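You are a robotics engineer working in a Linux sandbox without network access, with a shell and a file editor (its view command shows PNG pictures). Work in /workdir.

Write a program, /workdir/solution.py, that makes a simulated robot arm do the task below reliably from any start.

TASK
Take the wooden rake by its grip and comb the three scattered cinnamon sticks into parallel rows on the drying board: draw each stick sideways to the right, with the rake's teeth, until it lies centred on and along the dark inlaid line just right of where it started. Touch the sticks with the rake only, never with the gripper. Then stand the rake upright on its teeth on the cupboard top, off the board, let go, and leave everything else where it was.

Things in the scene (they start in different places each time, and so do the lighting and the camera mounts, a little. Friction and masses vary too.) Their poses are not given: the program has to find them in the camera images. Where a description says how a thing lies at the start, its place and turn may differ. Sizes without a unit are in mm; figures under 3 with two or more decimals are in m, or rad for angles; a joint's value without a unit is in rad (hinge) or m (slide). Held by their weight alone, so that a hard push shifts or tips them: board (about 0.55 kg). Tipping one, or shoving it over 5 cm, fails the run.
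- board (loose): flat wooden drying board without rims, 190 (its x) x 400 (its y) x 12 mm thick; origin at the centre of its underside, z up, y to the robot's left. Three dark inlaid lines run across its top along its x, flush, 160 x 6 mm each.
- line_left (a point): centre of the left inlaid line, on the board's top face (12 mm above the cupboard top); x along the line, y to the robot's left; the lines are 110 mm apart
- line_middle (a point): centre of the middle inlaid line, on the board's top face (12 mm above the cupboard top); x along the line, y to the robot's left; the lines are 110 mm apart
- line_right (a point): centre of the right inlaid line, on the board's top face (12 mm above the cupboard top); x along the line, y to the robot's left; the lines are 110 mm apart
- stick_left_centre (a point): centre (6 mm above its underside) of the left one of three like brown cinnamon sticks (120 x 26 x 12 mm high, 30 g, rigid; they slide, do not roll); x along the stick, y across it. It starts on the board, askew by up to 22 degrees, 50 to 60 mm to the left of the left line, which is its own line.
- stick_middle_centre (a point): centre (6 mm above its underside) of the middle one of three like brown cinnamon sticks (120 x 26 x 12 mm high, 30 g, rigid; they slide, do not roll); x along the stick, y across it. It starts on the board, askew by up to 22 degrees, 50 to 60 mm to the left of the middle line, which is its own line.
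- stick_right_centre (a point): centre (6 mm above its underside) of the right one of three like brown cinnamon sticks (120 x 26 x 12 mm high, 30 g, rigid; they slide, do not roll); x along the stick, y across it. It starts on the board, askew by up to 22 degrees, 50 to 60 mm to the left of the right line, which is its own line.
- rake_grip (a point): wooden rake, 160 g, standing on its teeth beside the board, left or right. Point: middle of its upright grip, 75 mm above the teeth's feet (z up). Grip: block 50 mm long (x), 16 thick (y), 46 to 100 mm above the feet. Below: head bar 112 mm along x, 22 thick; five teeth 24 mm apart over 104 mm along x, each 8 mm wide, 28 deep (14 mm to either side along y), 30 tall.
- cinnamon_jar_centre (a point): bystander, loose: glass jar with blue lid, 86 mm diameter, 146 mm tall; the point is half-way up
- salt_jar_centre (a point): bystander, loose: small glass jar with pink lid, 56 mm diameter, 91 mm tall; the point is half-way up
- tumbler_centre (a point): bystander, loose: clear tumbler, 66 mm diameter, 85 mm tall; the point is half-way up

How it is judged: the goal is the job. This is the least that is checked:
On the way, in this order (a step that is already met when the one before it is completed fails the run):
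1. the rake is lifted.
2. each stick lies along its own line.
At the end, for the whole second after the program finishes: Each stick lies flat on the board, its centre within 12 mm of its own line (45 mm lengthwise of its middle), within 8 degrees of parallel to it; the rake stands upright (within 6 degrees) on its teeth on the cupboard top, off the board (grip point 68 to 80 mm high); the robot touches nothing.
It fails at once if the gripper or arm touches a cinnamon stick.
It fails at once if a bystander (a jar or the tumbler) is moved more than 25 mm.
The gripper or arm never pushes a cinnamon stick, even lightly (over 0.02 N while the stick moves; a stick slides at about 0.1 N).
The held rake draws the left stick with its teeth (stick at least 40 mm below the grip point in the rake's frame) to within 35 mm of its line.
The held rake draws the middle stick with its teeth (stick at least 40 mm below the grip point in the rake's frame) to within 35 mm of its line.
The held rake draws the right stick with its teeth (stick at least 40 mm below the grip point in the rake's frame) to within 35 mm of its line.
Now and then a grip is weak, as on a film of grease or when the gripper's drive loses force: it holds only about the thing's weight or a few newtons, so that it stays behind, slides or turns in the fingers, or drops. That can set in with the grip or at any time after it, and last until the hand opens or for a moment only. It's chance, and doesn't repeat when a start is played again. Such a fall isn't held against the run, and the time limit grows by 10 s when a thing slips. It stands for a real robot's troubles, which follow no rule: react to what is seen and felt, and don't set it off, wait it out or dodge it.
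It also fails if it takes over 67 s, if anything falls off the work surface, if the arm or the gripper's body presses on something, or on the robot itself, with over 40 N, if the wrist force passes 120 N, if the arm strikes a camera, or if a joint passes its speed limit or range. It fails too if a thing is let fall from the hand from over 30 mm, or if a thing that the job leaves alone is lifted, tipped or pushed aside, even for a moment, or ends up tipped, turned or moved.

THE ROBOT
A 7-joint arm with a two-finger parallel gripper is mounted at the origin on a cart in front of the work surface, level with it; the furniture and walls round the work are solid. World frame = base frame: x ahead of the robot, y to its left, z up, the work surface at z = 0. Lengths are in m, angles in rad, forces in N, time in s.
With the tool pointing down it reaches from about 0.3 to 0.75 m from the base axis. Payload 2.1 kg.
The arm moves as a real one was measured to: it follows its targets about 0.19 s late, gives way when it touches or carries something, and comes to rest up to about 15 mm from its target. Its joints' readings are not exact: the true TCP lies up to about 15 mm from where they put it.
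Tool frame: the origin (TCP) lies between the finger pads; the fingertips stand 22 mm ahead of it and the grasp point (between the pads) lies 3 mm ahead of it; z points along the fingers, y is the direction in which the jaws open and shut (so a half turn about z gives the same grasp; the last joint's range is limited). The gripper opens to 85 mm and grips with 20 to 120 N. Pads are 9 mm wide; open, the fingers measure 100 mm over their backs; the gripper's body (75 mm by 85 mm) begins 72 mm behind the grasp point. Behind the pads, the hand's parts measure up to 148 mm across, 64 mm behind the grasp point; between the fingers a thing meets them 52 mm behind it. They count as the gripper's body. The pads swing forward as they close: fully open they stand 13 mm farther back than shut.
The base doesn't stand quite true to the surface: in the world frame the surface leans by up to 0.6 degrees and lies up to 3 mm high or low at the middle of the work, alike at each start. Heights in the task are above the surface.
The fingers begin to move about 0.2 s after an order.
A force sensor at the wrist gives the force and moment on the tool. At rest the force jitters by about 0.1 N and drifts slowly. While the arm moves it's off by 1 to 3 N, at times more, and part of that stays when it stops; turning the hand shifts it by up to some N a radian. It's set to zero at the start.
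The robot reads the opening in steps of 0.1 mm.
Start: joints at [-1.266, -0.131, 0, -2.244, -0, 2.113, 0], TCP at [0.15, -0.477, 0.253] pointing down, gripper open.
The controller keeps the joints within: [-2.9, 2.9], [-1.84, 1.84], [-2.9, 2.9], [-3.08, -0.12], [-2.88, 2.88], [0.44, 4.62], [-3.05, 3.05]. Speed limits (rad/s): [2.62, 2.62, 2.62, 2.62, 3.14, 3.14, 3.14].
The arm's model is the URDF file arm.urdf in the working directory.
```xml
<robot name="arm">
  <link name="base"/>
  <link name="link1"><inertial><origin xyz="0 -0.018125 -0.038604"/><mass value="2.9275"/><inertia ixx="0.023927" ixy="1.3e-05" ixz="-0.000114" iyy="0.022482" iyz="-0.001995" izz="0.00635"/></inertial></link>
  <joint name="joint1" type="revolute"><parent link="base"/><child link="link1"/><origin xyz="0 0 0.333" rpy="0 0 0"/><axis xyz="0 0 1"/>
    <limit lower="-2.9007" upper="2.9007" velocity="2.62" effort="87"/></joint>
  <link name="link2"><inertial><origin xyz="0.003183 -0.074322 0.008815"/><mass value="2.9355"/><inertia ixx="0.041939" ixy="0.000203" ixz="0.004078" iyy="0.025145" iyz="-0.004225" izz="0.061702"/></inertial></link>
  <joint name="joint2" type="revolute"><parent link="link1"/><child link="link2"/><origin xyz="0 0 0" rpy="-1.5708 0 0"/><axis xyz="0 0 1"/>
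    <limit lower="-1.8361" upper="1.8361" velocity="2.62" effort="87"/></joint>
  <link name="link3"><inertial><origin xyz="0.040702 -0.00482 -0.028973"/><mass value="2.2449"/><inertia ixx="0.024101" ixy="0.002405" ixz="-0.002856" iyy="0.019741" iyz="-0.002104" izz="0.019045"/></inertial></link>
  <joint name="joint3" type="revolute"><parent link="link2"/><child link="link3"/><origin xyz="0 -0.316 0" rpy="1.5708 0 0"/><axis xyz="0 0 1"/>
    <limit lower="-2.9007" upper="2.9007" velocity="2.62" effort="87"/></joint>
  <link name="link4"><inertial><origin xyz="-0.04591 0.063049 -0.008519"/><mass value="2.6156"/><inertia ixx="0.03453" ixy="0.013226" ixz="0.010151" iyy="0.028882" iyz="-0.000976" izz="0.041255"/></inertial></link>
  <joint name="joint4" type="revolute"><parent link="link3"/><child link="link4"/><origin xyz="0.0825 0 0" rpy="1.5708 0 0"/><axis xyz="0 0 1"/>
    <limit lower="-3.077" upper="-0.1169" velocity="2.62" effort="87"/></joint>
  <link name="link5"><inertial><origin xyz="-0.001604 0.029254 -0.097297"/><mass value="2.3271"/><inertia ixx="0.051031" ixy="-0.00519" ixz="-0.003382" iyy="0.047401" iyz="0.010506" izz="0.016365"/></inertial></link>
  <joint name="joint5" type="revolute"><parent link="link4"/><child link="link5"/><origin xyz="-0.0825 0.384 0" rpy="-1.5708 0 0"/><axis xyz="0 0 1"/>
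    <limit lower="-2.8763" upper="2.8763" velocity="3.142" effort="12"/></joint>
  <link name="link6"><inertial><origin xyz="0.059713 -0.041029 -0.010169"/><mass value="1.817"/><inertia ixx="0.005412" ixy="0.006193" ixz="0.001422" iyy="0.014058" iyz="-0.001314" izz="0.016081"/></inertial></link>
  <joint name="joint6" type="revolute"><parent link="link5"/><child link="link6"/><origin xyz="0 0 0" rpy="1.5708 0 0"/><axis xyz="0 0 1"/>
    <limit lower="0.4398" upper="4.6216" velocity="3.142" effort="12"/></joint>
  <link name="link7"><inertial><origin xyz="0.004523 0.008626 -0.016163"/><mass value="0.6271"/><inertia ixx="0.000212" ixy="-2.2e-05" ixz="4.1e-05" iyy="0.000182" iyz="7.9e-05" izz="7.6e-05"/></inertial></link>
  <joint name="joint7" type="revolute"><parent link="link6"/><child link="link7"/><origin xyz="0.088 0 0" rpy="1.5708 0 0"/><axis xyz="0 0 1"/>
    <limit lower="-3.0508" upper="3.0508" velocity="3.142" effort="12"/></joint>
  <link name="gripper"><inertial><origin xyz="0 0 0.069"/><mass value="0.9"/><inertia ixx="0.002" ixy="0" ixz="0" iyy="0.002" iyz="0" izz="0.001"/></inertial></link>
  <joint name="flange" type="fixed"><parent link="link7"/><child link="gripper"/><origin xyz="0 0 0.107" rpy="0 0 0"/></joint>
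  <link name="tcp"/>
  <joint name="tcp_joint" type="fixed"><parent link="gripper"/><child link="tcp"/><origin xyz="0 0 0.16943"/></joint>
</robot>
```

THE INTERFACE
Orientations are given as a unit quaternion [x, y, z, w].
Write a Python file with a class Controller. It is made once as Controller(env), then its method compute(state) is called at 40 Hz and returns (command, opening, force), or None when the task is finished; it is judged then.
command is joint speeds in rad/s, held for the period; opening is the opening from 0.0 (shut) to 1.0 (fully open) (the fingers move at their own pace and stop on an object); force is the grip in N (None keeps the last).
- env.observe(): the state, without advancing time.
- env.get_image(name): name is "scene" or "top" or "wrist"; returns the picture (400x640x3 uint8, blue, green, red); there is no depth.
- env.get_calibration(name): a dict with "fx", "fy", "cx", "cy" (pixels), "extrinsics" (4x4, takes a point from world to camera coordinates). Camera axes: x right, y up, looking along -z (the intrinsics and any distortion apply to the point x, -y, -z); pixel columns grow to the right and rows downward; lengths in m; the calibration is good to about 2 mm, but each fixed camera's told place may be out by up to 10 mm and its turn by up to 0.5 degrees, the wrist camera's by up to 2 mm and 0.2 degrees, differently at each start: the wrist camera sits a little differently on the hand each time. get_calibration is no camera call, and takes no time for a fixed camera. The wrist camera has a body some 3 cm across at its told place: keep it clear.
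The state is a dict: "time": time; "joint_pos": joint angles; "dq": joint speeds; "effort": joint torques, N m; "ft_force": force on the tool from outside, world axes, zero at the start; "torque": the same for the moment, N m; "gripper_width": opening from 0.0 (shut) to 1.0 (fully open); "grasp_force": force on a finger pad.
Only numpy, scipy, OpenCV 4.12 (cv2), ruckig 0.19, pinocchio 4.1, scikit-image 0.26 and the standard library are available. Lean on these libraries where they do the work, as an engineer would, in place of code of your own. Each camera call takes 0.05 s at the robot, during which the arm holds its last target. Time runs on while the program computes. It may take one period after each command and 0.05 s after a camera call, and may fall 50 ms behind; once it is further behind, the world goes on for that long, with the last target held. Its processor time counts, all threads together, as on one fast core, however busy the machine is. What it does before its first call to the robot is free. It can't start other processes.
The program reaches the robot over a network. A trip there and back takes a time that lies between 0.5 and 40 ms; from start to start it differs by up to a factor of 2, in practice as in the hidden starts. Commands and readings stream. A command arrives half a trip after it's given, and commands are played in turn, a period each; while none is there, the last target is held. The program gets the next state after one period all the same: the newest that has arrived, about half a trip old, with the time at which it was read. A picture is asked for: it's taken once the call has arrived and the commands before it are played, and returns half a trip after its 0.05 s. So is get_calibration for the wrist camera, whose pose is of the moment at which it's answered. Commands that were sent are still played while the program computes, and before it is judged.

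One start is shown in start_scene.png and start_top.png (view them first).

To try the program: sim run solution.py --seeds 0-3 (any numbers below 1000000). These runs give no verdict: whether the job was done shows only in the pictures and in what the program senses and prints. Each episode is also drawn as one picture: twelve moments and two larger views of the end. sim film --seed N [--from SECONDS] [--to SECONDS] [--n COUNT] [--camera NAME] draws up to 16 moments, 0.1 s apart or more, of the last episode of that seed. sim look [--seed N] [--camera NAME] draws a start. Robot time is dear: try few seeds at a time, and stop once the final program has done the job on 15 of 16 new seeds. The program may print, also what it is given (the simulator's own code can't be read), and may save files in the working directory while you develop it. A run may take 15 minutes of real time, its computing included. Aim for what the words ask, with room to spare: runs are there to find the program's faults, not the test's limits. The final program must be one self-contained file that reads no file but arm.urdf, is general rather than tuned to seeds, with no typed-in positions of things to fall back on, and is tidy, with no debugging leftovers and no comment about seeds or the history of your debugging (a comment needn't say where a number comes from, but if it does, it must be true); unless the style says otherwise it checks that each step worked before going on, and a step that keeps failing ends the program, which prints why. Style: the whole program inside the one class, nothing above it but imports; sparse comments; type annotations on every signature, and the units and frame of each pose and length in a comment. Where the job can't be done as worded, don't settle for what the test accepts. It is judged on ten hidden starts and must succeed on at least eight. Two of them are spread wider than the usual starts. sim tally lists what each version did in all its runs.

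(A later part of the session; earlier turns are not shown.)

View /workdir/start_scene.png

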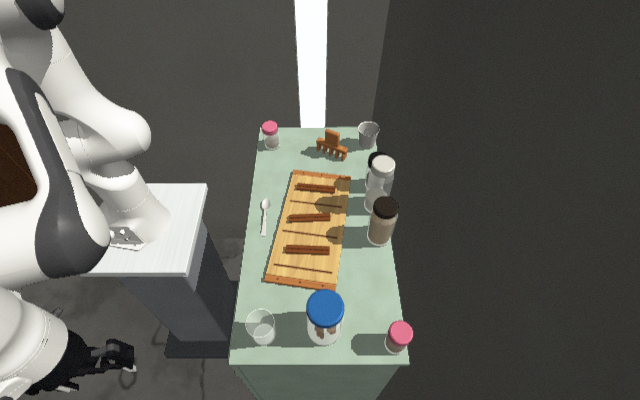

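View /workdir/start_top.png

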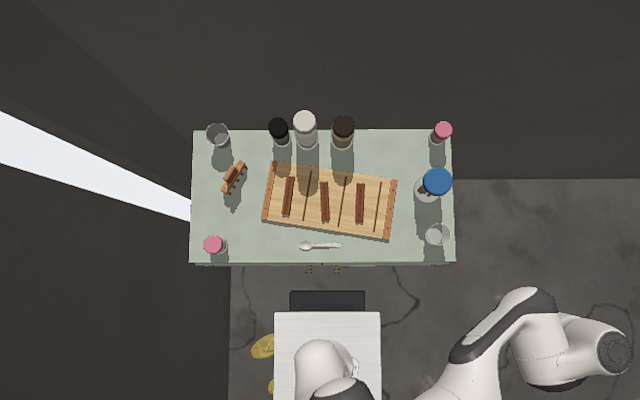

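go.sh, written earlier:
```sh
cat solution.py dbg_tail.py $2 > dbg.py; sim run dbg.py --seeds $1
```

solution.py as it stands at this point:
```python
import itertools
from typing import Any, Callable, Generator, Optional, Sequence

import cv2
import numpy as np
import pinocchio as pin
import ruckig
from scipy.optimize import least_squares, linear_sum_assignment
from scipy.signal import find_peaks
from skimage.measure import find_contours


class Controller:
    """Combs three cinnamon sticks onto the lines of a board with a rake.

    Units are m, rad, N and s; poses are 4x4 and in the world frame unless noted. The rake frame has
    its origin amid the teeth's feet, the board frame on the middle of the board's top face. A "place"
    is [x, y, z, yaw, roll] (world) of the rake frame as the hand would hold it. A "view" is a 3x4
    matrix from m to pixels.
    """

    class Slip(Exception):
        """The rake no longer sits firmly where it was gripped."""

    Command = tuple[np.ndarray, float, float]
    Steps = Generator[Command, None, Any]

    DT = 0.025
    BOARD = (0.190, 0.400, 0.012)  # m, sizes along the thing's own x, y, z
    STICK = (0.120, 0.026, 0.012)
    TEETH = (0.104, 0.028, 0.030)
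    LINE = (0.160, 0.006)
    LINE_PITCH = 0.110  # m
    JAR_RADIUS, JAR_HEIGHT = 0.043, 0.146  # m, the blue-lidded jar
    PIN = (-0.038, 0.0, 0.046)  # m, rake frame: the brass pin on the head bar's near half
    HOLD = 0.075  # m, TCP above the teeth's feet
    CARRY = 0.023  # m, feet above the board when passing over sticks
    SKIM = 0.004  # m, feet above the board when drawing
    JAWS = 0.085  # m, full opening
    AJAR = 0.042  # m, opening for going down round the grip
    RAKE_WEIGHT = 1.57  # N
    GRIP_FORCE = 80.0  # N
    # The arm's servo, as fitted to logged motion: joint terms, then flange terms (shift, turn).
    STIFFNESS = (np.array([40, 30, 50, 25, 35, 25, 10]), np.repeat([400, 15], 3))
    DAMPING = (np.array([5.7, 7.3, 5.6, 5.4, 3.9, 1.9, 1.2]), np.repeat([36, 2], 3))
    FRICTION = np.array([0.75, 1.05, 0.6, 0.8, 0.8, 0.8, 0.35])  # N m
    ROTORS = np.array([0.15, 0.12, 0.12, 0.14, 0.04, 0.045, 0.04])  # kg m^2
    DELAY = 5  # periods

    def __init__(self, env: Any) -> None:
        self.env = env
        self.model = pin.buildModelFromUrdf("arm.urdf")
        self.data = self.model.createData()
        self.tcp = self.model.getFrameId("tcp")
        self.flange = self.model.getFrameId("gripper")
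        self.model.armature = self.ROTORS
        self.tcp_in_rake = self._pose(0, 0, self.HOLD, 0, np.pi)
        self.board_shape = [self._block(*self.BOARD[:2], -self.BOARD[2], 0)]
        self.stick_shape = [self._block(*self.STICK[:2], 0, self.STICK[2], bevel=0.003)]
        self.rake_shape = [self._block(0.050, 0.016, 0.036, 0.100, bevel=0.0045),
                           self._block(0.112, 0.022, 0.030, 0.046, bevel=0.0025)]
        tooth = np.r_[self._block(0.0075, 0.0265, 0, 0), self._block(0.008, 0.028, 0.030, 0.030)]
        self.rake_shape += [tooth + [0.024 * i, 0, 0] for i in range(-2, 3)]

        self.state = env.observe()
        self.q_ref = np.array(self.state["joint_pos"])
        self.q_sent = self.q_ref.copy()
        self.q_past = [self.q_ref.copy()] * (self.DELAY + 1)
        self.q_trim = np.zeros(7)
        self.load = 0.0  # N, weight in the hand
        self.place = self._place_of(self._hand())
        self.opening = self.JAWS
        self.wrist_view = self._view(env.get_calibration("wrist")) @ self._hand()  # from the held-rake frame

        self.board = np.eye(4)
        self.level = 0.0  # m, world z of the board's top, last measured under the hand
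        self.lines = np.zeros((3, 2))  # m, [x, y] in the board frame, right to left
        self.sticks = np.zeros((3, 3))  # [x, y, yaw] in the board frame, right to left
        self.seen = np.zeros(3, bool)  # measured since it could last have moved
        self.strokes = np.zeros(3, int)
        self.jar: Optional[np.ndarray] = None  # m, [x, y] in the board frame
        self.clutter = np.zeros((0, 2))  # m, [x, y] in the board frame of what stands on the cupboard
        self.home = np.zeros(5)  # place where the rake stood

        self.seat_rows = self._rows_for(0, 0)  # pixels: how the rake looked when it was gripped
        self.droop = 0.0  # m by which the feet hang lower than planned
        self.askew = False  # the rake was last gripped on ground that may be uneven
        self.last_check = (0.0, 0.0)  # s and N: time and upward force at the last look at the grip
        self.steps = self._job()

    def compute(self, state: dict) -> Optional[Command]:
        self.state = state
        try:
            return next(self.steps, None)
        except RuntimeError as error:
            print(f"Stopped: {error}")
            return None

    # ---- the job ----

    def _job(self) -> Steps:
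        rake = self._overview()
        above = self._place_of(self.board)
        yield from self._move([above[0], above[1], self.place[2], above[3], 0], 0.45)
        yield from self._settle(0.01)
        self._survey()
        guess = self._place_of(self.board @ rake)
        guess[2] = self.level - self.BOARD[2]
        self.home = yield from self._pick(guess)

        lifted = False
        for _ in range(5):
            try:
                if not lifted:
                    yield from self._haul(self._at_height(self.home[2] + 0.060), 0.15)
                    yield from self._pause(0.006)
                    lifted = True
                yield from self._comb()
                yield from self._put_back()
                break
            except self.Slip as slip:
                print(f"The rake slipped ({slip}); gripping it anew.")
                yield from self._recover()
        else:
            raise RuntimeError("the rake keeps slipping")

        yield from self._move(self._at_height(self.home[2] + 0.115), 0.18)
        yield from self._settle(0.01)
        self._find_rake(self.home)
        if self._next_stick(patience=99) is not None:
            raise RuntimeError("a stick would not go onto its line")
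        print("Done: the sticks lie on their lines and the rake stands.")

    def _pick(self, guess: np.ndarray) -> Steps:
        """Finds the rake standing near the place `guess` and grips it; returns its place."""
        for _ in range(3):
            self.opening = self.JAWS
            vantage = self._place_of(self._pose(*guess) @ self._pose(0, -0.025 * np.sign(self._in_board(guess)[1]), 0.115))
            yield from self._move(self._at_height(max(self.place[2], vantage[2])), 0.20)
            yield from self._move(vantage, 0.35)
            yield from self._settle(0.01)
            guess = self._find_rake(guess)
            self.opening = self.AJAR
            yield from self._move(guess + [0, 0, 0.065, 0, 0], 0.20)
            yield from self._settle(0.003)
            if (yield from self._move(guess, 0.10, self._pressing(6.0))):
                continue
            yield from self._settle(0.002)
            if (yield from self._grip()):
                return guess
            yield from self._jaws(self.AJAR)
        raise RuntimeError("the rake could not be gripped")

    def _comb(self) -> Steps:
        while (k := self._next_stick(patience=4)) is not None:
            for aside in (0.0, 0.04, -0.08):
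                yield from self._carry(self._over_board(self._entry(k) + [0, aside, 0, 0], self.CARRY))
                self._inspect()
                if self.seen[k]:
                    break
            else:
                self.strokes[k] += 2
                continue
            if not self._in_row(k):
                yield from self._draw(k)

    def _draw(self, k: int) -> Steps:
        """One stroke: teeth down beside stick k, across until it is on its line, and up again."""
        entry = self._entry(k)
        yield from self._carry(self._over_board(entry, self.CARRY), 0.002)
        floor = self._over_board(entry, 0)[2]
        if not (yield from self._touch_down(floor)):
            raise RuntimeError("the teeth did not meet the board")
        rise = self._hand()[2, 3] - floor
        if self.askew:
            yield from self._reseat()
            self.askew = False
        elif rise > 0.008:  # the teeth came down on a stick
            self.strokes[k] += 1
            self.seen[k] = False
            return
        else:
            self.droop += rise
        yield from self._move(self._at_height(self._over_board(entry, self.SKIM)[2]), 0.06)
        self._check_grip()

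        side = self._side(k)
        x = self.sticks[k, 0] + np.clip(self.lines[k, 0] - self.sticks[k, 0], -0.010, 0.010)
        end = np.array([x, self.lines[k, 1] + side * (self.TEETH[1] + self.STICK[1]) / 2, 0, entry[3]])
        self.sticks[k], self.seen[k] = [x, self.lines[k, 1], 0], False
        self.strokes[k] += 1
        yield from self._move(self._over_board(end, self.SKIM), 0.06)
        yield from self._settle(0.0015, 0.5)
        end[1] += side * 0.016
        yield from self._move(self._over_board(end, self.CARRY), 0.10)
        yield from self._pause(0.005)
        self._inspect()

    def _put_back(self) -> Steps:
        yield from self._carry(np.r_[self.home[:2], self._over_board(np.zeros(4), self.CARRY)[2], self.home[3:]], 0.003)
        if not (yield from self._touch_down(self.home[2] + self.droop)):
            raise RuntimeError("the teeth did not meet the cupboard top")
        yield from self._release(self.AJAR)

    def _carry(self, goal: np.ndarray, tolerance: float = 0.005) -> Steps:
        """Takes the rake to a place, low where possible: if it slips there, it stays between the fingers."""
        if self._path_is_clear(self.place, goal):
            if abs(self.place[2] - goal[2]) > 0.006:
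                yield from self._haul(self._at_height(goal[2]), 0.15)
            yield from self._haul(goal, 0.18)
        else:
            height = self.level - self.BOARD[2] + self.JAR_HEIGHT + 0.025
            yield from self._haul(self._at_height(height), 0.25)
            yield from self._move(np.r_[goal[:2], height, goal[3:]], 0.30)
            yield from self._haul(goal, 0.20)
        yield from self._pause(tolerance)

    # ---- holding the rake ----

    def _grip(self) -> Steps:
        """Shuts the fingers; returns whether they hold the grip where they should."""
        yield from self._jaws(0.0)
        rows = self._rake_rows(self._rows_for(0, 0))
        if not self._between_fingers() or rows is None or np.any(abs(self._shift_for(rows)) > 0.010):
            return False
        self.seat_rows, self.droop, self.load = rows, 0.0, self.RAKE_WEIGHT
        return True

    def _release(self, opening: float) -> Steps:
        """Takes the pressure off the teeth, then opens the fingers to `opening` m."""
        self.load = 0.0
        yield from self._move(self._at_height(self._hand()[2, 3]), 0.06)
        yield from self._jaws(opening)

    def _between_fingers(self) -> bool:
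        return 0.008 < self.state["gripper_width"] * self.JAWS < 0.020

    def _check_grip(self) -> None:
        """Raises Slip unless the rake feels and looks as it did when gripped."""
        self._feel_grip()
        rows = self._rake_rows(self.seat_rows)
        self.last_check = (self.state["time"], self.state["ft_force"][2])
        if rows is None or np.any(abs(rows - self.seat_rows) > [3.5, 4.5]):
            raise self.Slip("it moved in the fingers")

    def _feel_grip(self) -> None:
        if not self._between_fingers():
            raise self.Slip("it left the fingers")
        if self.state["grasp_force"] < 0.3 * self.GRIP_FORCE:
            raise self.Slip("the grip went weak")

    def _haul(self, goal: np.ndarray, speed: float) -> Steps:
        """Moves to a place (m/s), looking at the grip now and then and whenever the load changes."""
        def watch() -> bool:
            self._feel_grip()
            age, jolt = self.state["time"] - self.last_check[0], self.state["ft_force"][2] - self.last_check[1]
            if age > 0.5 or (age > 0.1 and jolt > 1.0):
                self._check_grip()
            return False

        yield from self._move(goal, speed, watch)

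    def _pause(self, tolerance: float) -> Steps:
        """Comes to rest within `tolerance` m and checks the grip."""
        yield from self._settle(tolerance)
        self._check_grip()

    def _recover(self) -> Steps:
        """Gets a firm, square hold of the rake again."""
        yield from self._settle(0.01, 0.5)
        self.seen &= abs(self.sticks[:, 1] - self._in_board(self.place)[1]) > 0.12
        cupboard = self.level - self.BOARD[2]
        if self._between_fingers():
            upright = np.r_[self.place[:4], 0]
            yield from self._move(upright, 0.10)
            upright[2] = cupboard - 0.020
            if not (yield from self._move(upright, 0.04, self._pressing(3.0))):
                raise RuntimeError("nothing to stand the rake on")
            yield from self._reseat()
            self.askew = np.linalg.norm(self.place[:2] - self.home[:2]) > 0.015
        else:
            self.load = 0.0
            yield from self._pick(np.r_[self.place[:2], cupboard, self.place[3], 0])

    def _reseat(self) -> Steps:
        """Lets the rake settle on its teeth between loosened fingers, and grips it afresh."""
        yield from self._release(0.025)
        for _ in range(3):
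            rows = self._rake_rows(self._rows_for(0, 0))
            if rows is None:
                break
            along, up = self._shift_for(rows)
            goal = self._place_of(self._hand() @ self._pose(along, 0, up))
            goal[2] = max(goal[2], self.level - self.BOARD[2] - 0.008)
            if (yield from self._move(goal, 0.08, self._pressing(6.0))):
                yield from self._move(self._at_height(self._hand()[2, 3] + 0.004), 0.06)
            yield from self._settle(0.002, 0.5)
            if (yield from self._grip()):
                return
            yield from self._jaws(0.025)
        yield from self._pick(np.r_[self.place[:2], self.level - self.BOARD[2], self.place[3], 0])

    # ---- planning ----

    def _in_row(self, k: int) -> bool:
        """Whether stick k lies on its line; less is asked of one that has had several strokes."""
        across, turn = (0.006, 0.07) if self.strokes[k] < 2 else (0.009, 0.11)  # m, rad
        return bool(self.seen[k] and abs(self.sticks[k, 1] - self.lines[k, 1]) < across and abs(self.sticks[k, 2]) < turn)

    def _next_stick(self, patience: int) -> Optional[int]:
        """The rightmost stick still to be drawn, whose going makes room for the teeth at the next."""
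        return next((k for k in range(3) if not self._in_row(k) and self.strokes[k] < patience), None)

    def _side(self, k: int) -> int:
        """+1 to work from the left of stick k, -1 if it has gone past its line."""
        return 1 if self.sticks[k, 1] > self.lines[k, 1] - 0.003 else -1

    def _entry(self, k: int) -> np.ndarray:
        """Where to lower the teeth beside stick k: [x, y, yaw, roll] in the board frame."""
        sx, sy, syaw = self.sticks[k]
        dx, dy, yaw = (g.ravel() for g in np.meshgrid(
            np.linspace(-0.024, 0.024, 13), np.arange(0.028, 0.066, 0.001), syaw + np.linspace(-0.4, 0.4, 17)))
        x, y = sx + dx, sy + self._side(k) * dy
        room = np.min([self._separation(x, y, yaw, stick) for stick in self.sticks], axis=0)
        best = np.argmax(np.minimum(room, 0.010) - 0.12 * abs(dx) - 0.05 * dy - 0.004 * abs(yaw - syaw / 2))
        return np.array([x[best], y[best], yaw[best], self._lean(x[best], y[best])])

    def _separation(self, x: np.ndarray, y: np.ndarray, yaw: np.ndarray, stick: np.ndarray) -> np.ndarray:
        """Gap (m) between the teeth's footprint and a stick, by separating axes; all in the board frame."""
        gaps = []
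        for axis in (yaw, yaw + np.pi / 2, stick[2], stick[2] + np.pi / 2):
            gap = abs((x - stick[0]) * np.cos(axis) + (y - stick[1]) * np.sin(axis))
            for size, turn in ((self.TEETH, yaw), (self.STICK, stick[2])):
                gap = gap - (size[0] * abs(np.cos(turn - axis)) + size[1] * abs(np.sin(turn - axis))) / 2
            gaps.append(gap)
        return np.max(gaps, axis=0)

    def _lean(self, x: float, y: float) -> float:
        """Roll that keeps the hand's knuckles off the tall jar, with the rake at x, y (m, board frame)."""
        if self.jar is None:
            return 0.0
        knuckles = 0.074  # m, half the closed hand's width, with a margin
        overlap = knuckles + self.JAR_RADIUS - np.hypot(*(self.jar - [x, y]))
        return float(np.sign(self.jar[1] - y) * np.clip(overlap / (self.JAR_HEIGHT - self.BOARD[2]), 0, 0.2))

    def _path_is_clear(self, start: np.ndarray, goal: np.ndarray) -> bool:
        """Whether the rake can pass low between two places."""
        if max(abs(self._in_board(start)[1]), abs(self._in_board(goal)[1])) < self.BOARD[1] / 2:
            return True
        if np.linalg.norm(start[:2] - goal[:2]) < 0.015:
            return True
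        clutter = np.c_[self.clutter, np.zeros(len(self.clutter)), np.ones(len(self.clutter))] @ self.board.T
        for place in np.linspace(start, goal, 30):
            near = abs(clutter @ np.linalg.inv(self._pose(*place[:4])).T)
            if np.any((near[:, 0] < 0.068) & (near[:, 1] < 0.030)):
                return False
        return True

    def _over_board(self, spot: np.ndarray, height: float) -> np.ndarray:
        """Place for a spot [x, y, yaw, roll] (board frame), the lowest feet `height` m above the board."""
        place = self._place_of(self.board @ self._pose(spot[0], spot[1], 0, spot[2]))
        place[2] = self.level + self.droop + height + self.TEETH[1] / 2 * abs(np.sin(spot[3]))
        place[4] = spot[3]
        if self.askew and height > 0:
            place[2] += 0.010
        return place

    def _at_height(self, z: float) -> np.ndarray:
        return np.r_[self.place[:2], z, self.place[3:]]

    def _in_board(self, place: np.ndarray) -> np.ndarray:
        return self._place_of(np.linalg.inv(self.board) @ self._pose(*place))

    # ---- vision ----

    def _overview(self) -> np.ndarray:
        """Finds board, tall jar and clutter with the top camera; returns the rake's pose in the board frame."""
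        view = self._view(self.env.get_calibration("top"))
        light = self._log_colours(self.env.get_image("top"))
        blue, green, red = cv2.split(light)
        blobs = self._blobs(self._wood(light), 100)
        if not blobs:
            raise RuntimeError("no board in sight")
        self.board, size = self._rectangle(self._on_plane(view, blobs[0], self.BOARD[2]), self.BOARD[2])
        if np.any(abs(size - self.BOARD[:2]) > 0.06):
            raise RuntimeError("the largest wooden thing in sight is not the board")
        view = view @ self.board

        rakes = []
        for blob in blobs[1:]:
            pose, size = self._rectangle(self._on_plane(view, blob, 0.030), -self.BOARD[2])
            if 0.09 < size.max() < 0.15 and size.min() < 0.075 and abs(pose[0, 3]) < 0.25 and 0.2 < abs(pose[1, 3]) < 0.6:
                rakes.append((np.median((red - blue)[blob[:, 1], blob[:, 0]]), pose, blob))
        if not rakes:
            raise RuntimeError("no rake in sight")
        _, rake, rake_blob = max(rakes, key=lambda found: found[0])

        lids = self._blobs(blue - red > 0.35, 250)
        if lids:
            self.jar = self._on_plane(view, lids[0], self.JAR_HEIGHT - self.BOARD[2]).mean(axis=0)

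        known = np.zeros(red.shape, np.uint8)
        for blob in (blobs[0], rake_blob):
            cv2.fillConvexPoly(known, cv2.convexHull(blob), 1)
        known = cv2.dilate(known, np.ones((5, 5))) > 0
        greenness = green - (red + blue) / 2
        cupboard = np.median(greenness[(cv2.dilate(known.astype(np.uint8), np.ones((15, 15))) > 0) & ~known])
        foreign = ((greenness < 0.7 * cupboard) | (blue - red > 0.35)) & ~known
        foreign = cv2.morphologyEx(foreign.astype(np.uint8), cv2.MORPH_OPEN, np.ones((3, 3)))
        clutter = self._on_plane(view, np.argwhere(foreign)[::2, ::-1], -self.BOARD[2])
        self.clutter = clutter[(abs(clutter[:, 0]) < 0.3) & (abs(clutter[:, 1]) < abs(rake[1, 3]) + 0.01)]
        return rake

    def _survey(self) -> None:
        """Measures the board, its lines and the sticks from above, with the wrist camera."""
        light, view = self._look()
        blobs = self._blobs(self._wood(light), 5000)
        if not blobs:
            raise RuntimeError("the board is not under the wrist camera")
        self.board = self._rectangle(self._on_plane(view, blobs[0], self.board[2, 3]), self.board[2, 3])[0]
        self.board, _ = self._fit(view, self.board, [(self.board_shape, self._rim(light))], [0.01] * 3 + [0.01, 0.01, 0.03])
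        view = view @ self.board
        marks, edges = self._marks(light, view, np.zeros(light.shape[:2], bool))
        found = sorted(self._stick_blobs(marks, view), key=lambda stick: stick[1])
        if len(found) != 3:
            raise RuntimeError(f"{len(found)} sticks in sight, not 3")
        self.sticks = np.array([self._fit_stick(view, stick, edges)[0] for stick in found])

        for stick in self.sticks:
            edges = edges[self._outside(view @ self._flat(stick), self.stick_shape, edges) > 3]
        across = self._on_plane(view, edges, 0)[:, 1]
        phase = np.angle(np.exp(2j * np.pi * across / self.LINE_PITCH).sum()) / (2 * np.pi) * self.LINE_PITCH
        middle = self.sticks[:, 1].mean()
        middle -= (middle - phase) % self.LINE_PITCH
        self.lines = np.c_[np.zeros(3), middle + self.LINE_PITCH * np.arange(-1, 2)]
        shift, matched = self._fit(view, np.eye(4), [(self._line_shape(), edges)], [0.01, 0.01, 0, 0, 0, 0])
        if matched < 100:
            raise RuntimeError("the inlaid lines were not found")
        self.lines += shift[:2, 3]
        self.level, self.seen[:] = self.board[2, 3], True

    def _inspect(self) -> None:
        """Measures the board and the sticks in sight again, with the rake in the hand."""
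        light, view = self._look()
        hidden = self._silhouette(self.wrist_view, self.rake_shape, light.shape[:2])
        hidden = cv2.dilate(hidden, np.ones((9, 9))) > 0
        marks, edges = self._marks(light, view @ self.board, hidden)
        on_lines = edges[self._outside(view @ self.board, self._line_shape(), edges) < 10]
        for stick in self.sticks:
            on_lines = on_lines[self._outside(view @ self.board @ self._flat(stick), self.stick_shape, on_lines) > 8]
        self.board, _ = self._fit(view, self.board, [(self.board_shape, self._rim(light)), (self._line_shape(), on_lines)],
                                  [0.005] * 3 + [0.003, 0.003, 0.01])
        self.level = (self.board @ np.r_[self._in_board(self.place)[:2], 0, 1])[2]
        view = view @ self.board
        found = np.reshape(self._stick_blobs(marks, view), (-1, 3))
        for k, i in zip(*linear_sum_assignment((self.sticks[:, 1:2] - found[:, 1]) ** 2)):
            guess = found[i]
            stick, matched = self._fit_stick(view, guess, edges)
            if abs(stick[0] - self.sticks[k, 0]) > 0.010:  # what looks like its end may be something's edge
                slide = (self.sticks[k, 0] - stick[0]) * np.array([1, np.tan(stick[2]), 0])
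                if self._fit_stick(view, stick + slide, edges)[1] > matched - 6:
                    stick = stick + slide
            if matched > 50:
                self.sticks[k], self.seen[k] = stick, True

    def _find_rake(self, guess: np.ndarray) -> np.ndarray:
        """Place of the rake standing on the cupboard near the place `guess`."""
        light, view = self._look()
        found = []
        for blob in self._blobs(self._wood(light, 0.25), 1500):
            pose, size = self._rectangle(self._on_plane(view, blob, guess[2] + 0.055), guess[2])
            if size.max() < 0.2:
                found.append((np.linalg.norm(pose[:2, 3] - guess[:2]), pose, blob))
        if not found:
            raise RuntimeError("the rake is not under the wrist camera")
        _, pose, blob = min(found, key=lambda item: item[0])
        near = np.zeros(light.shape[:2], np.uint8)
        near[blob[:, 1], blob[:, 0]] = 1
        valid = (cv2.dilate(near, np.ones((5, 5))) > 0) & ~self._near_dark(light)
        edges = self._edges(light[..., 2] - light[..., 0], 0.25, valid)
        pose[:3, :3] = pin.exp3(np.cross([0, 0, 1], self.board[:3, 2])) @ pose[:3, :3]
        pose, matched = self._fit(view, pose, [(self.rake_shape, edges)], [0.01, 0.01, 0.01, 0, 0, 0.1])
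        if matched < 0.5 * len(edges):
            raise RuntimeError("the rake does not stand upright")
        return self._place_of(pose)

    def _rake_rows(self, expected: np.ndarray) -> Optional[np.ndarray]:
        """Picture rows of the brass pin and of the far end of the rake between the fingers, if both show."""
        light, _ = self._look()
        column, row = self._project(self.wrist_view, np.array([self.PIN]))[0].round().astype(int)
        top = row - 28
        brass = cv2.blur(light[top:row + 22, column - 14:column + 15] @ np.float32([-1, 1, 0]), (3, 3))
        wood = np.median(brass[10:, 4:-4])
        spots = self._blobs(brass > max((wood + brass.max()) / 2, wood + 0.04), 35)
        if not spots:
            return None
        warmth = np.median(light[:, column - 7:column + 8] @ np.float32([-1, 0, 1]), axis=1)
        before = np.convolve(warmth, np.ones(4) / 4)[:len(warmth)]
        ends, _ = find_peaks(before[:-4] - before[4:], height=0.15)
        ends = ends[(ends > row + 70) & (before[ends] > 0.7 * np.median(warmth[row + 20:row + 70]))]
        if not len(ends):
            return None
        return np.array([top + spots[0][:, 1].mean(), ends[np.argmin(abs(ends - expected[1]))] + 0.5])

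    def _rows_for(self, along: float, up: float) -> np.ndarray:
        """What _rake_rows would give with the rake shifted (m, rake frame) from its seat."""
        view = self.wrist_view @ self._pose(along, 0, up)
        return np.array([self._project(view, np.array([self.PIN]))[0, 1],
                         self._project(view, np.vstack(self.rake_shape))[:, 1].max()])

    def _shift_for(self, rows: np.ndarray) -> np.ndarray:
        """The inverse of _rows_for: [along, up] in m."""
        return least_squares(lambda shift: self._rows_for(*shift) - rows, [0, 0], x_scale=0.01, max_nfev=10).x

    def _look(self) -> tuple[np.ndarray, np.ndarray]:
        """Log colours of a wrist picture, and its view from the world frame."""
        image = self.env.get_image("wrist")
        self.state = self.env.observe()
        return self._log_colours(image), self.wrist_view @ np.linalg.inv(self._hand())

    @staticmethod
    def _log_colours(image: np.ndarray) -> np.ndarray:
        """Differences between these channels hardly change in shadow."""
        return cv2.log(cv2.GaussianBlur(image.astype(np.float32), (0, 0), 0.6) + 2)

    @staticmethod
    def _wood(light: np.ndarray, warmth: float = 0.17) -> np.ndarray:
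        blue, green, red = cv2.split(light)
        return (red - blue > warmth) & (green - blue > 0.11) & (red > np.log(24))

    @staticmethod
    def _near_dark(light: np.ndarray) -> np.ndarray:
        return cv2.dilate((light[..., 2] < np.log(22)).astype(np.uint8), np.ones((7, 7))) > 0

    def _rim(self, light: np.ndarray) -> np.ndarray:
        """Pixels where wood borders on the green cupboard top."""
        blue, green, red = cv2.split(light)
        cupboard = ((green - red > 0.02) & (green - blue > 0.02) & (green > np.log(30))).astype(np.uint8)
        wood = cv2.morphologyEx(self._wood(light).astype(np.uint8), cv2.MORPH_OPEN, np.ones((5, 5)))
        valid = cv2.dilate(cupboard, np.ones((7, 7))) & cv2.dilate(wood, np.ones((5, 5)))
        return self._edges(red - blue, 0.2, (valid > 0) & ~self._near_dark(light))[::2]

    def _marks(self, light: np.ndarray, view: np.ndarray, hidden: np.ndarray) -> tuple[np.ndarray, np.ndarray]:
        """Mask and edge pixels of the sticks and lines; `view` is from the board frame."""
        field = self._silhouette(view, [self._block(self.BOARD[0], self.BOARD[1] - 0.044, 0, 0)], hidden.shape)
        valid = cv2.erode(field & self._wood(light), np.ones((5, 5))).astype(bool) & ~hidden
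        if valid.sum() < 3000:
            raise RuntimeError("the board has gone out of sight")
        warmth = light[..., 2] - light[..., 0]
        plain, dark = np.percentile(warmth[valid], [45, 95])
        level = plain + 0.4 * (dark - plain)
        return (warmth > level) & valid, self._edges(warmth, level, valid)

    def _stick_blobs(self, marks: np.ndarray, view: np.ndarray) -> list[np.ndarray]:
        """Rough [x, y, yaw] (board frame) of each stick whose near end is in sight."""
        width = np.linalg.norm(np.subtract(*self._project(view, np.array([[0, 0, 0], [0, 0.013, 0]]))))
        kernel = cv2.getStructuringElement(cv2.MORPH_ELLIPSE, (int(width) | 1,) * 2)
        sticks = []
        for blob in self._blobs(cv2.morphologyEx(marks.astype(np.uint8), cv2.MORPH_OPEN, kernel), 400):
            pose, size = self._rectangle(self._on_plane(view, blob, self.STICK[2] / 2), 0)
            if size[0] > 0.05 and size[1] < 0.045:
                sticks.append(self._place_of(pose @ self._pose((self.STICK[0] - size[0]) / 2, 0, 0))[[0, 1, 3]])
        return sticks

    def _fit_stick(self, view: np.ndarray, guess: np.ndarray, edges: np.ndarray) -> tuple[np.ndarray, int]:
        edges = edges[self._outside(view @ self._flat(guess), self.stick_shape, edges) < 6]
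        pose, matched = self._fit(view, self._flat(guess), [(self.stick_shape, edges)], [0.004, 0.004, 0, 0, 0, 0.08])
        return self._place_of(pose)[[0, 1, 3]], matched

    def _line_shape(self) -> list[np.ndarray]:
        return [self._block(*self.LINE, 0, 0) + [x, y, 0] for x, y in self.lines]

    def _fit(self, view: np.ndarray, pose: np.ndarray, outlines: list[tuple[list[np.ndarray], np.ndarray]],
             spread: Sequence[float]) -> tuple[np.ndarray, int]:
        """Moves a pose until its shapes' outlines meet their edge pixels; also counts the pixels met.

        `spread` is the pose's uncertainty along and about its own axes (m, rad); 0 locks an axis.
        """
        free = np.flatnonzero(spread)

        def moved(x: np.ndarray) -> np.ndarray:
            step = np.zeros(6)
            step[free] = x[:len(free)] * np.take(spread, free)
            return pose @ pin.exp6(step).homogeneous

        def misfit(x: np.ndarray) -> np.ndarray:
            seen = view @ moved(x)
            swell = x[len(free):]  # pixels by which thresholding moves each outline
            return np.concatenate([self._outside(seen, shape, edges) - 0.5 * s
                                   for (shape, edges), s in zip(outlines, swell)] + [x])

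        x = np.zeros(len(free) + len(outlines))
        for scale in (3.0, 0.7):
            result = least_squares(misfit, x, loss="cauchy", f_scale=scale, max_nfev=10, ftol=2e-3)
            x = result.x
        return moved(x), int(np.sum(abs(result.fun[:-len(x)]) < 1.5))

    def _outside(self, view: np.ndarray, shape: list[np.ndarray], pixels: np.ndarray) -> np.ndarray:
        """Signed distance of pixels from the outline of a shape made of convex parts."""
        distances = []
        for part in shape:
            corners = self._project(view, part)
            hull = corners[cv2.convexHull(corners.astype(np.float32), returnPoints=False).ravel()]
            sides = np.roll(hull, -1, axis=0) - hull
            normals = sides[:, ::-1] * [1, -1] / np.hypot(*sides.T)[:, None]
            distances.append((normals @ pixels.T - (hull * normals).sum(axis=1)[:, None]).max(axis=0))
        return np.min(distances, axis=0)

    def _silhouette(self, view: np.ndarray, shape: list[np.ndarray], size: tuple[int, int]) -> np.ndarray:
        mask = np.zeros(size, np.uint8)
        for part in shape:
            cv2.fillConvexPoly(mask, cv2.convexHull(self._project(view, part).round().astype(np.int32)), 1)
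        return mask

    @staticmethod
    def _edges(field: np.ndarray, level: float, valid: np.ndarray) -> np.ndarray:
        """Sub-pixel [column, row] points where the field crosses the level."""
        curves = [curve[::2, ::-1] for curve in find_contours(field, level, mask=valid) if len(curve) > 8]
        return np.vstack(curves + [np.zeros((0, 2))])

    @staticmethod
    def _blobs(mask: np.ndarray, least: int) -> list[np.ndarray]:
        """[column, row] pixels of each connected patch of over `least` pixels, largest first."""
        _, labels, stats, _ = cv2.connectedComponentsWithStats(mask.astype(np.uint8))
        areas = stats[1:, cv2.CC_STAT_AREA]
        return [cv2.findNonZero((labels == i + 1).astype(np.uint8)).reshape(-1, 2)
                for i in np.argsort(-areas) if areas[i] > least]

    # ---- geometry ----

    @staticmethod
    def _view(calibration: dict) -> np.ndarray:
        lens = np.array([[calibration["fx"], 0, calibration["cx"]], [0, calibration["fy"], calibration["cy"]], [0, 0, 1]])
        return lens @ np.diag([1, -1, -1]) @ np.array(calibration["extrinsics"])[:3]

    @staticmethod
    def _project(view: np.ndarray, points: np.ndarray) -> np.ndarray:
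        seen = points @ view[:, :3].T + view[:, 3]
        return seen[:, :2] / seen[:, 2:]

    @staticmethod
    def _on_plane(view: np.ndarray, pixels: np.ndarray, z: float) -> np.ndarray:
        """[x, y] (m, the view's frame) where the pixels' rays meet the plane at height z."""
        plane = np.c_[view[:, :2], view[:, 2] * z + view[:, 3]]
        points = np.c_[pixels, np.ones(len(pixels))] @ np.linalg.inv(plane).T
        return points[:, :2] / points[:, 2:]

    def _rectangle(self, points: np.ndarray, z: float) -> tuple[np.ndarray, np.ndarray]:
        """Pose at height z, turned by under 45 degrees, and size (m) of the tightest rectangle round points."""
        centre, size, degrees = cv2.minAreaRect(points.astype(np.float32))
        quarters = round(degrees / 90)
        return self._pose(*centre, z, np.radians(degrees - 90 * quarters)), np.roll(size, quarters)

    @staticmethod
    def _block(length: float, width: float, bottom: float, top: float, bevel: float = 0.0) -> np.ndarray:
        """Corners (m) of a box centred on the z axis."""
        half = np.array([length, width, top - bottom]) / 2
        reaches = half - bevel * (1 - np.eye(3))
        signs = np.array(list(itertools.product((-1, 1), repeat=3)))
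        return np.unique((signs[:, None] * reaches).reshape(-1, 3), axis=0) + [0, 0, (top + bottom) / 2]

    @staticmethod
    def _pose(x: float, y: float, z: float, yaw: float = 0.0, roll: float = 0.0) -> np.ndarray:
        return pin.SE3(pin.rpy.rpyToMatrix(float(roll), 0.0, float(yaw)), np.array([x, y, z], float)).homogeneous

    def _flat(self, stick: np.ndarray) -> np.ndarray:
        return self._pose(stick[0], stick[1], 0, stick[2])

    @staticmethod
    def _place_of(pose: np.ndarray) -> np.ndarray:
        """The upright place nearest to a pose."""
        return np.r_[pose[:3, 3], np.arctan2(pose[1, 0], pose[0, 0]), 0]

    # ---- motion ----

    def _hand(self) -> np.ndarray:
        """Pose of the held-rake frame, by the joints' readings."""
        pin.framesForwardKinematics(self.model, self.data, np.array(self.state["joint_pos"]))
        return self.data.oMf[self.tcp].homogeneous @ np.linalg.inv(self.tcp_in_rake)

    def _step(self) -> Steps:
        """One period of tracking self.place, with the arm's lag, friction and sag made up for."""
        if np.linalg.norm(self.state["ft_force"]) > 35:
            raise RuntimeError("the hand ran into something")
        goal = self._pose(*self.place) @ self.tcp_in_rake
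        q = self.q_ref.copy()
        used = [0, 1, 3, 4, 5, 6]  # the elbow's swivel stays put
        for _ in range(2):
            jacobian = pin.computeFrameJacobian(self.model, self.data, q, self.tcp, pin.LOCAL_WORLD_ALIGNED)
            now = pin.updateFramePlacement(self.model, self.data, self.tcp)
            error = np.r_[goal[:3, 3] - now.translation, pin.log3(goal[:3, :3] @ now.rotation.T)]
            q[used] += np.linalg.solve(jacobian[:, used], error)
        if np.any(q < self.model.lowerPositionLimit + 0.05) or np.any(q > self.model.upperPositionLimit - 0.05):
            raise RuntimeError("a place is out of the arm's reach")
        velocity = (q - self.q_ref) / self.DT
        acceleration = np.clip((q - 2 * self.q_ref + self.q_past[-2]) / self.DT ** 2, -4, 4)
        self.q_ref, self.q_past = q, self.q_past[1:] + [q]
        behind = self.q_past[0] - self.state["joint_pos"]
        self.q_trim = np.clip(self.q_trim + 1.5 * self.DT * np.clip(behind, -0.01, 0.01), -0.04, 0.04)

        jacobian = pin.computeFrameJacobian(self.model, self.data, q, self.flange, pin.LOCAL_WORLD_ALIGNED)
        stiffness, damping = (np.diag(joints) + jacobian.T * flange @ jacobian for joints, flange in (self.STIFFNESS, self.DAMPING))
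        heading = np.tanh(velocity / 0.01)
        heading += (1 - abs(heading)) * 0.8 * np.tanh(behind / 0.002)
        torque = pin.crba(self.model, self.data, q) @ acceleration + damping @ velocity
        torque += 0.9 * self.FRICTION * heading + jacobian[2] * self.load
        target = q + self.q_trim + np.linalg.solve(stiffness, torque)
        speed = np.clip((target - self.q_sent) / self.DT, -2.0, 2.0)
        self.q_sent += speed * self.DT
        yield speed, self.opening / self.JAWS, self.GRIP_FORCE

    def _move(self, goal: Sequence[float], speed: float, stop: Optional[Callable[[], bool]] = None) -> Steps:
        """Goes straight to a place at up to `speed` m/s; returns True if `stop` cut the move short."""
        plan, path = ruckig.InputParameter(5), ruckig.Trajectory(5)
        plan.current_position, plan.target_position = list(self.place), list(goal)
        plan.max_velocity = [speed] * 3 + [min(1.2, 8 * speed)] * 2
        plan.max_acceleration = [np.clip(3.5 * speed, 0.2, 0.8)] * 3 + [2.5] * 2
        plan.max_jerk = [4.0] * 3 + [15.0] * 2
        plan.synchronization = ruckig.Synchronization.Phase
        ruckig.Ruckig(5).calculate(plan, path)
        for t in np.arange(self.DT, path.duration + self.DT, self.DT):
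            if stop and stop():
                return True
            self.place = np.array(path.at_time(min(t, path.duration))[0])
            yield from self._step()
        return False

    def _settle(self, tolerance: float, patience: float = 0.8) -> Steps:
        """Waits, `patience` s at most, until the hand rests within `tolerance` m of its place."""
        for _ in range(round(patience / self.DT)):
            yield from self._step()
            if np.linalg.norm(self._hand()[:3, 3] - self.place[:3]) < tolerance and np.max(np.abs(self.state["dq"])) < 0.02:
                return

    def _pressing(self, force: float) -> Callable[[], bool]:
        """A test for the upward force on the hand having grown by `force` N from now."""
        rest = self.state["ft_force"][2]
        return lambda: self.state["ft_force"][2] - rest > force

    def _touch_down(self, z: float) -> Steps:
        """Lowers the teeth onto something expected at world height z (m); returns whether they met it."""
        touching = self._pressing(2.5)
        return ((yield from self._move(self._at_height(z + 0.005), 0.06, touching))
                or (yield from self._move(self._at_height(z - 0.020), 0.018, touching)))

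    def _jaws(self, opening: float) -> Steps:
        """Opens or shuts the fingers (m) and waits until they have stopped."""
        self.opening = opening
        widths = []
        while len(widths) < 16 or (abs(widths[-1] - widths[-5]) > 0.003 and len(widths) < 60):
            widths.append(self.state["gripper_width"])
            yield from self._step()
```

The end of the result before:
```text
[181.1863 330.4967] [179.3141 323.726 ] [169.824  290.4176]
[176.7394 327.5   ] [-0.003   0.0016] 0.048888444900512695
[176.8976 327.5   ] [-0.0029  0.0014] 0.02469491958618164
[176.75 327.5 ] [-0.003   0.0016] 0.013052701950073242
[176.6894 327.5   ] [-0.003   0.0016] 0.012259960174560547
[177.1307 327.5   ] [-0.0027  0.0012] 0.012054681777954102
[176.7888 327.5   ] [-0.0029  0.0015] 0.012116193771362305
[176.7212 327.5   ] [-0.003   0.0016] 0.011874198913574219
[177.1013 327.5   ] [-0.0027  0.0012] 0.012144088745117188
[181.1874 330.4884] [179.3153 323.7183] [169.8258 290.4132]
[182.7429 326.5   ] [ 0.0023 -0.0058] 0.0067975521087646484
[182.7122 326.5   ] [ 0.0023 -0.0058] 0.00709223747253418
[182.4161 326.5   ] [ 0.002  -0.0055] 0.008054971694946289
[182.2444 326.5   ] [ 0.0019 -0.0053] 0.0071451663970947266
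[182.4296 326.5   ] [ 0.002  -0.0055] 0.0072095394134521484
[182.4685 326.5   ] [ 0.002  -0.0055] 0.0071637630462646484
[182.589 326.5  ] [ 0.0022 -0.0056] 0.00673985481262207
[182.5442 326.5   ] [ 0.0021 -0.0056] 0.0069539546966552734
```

```bash
cd /workdir; python - <<'E'
s=open('solution.py').read()
s=s.replace("""        return np.array([self._project(view, np.array([self.PIN]))[0, 1],
                         self._project(view, np.vstack(self.rake_shape))[:, 1].max()])""","""        blur = 2  # pixels by which the dark wood looks shorter against a bright ground
        return np.array([self._project(view, np.array([self.PIN]))[0, 1],
                         self._project(view, np.vstack(self.rake_shape))[:, 1].max() - blur])""")
open('solution.py','w').write(s)
E
sh go.sh 9,24,40 || true
```

```text
seed 9: ran (41.95 s, 0.42 s of it while the program computed)
  peaks (forces smoothed over 0.04 s; joint_speed as a share of its limit): {'wrist_N': 3.41, 'joint_speed': 0.51}
  printed:
    0.0 top [0.5177 0.042  0.012  0.1071 0.    ] [ 0.4686 -0.3005  0.      0.3785  0.    ] [0.0139 0.2699]
    2.1 survey [0.5164 0.0281 0.0159 0.1082 0.    ] [-0.0099  0.0188  0.9998] [-0.0005 -0.04  ] [-14.3 -92.3  12.6 -12.9  14.1 -19.1   6.6 129.9  18.1]
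    3.8 rake [ 0.4611 -0.3153  0.0047  0.3491  0.    ] d [ -6.6  -0.6   0.9 -30.5   0. ]
    6.3 rows [188.1871 334.5   ] [180.8414 327.1543]
    6.3 grip True [ 4.5 -0.2] 78
    7.4 HIGH
    11.9 insp [0.5135 0.0332 0.115 ] 0.0173 [1 1 1] [-11.1  58.9  12.4 -13.4  54.5 -19.2   7.7  59.5  18. ] None 0.2
    13.9 touch True -0.2 xy [0.1 0.6] roll 0.0
    16.8 insp [0.5135 0.0323 0.1154] 0.0172 [1 1 1] [ -6.3   0.6  -0.4 -13.9  54.8 -19.1   6.7  59.   18.2] None 0.2
    18.8 insp [0.5157 0.0351 0.1163] 0.0171 [1 1 1] [ -8.1  -0.4   0.4 -12.9  54.7 -19.1   7.7  59.7  18.1] None 0.2
    20.4 touch True 0.3 xy [ 0.5 -0.5] roll 0.0
    23.3 insp [0.5151 0.0342 0.1149] 0.0168 [1 1 1] [-8.5 -0.5  0.1 -7.4  0.5 -0.   7.4 59.5 18.1] None 0.18
    25.4 insp [0.5159 0.035  0.1155] 0.0174 [1 1 1] [-8.5 -0.5  0.1 -7.5 -0.4  0.   6.9 59.2 18.1] None 0.19
    27.4 touch True -0.8 xy [ 1.  -0.1] roll 0.17
    30.4 insp [0.5156 0.0333 0.1151] 0.0169 [1 1 0] [-8.5 -0.5  0.1 -8.5  1.  -0.  -0.   0.   0. ] None 0.13
    31.5 insp [0.5164 0.035  0.1149] 0.0178 [1 1 1] [-8.5  1.5 -0.1 -8.2  0.9  0.   0.9  0.6  0.2] None 0.19
    31.5 HIGH
    38.4 touch True 0.7 xy [0.4 0. ] roll 0.0
    40.4 rake [ 0.4616 -0.3186  0.0039  0.3439  0.    ] d [ 0.5 -3.3 -0.8 -5.2  0. ]
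    Done: the sticks lie on their lines and the rake stands.
    rows n 34 max [0.4327 2.    ]
    d/r17848506713.pkl
seed 24: ran (36.72 s, 0.07 s of it while the program computed)
  peaks (forces smoothed over 0.04 s; joint_speed as a share of its limit): {'wrist_N': 4.17, 'joint_speed': 0.52}
  printed:
    0.0 top [0.515  0.0435 0.012  0.0017 0.    ] [ 0.6105 -0.2474  0.     -0.1869  0.    ] [-0.0522  0.2931]
    2.2 survey [ 0.5321  0.0166  0.0161 -0.0002  0.    ] [-0.0121  0.0205  0.9997] [ 0.0002 -0.0402] [  13.2 -100.1    4.5    7.6   18.1   -3.8    1.8  126.1  -18.1]
    3.8 rake [ 0.6238 -0.2771  0.0039 -0.169   0.    ] d [-3.4 -2.4 -0.2 19.8  0. ]
    6.3 rows [183.96 332.5 ] [180.8105 327.1113]
    6.3 grip True [1.4 2.1] 78
    10.5 insp [0.5296 0.0216 0.0069] 0.0166 [1 1 1] [ 12.7  50.5   4.5   6.5  58.1  -4.    1.6  55.8 -18. ] None 0.17
    12.3 touch True -1.9 xy [ 0.2 -0.5] roll 0.0
    15.0 insp [0.5289 0.0209 0.0072] 0.0166 [1 1 1] [  4.4  -2.7  -0.    6.6  58.   -4.    2.5  55.3 -18.1] None 0.12
    16.8 insp [0.531  0.0235 0.0075] 0.0163 [1 1 1] [  4.7  -2.9  -0.    7.6  59.1  -3.8   1.4  56.1 -18.1] None 0.23
    18.4 touch True 0.8 xy [ 0.4 -0.9] roll 0.0
    21.3 insp [0.5305 0.0228 0.0074] 0.0163 [1 1 1] [  4.8  -2.9   0.1   2.8  -2.8   0.1   1.6  56.  -18.1] None 0.18
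    23.1 insp [0.532  0.0256 0.0069] 0.0175 [1 1 1] [  4.8  -2.9   0.1   2.8  -2.6   0.    1.5  56.  -18. ] None 0.11
    24.9 touch True -0.6 xy [ 0.6 -0.4] roll 0.0
    27.8 insp [0.532  0.024  0.0064] 0.0166 [1 1 1] [ 4.8 -2.9  0.1  2.8 -2.6  0.1  3.8 -1.7  0.2] None 0.19
    33.1 touch True 0.9 xy [-0.1  0.7] roll 0.0
    35.2 rake [ 0.6225 -0.283   0.0032 -0.1732  0.    ] d [-1.2 -6.  -0.7 -4.3  0. ]
    Done: the sticks lie on their lines and the rake stands.
    rows n 30 max [0.1284 1.    ]
    d/r17822632295.pkl
seed 40: ran (40.63 s, 0.19 s of it while the program computed)
  peaks (forces smoothed over 0.04 s; joint_speed as a share of its limit): {'wrist_N': 4.21, 'joint_speed': 0.52}
  printed:
    0.0 top [ 0.4924  0.0093  0.012  -0.178   0.    ] [ 0.4142  0.3796  0.     -0.0045  0.    ] [ 0.0562 -0.3316]
    2.1 survey [ 0.5161  0.0059  0.0148 -0.1782  0.    ] [-0.0135  0.0207  0.9997] [ 0.0005 -0.0401] [  4.2 -99.8  -7.9   4.6  17.  -17.    6.3 129.7  -7.1]
    3.8 rake [ 0.4374  0.3874  0.0054 -0.0268  0.    ] d [ -0.7  11.5   2.6 -22.1   0. ]
    6.3 rows [177.5157 322.5   ] [180.7988 327.0917]
    6.3 grip True [-1.7 -1.2] 78
    7.5 HIGH
    12.5 insp [ 0.5129  0.0114 -0.1718] 0.0153 [1 1 1] [  3.6  50.6  -7.9   4.6  56.7 -17.1   5.   59.3  -7.1] None 0.23
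    15.1 touch True -0.5 xy [0.8 0.4] roll 0.0
    17.9 insp [ 0.5129  0.011  -0.1713] 0.0158 [1 1 1] [  2.9  -2.9  -0.3   2.3  57.4 -17.1   5.   59.1  -7.1] None 0.13
    19.7 insp [ 0.515   0.0133 -0.1706] 0.0157 [1 1 1] [  3.   -3.3  -0.3   2.7  57.6 -17.1   6.7  59.2  -7. ] None 0.17
    21.3 touch True -0.1 xy [ 0.5 -0.5] roll 0.0
    24.3 insp [ 0.5146  0.0125 -0.1711] 0.0156 [1 1 1] [ 3.1 -3.1 -0.3  4.  -2.3 -0.2  5.2 59.3 -7.1] None 0.2
    26.2 insp [ 0.5163  0.0148 -0.1713] 0.0174 [1 1 1] [ 3.1 -3.1 -0.3  5.7 -2.2 -0.3  5.  59.3 -7.1] None 0.19
    28.0 touch True -1.1 xy [ 1.2 -0.2] roll 0.0
    30.9 insp [ 0.516   0.0135 -0.1718] 0.0164 [1 1 1] [ 3.1 -3.1 -0.3  4.  -2.2 -0.1  3.6 -1.9 -0.3] None 0.14
    30.9 HIGH
    37.0 touch True 1.0 xy [-0.1  0.1] roll 0.0
    39.1 rake [ 0.4383  0.3821  0.0042 -0.0377  0.    ] d [  0.9  -5.3  -1.1 -10.9   0. ]
    Done: the sticks lie on their lines and the rake stands.
    rows n 33 max [0.4094 1.    ]
    d/r17846771012.pkl
seed 9 drawn, picture: /workdir/pics/film_7_9.png
seed 24 drawn, picture: /workdir/pics/film_7_24.png
seed 40 drawn, picture: /workdir/pics/film_7_40.png
3 run
```

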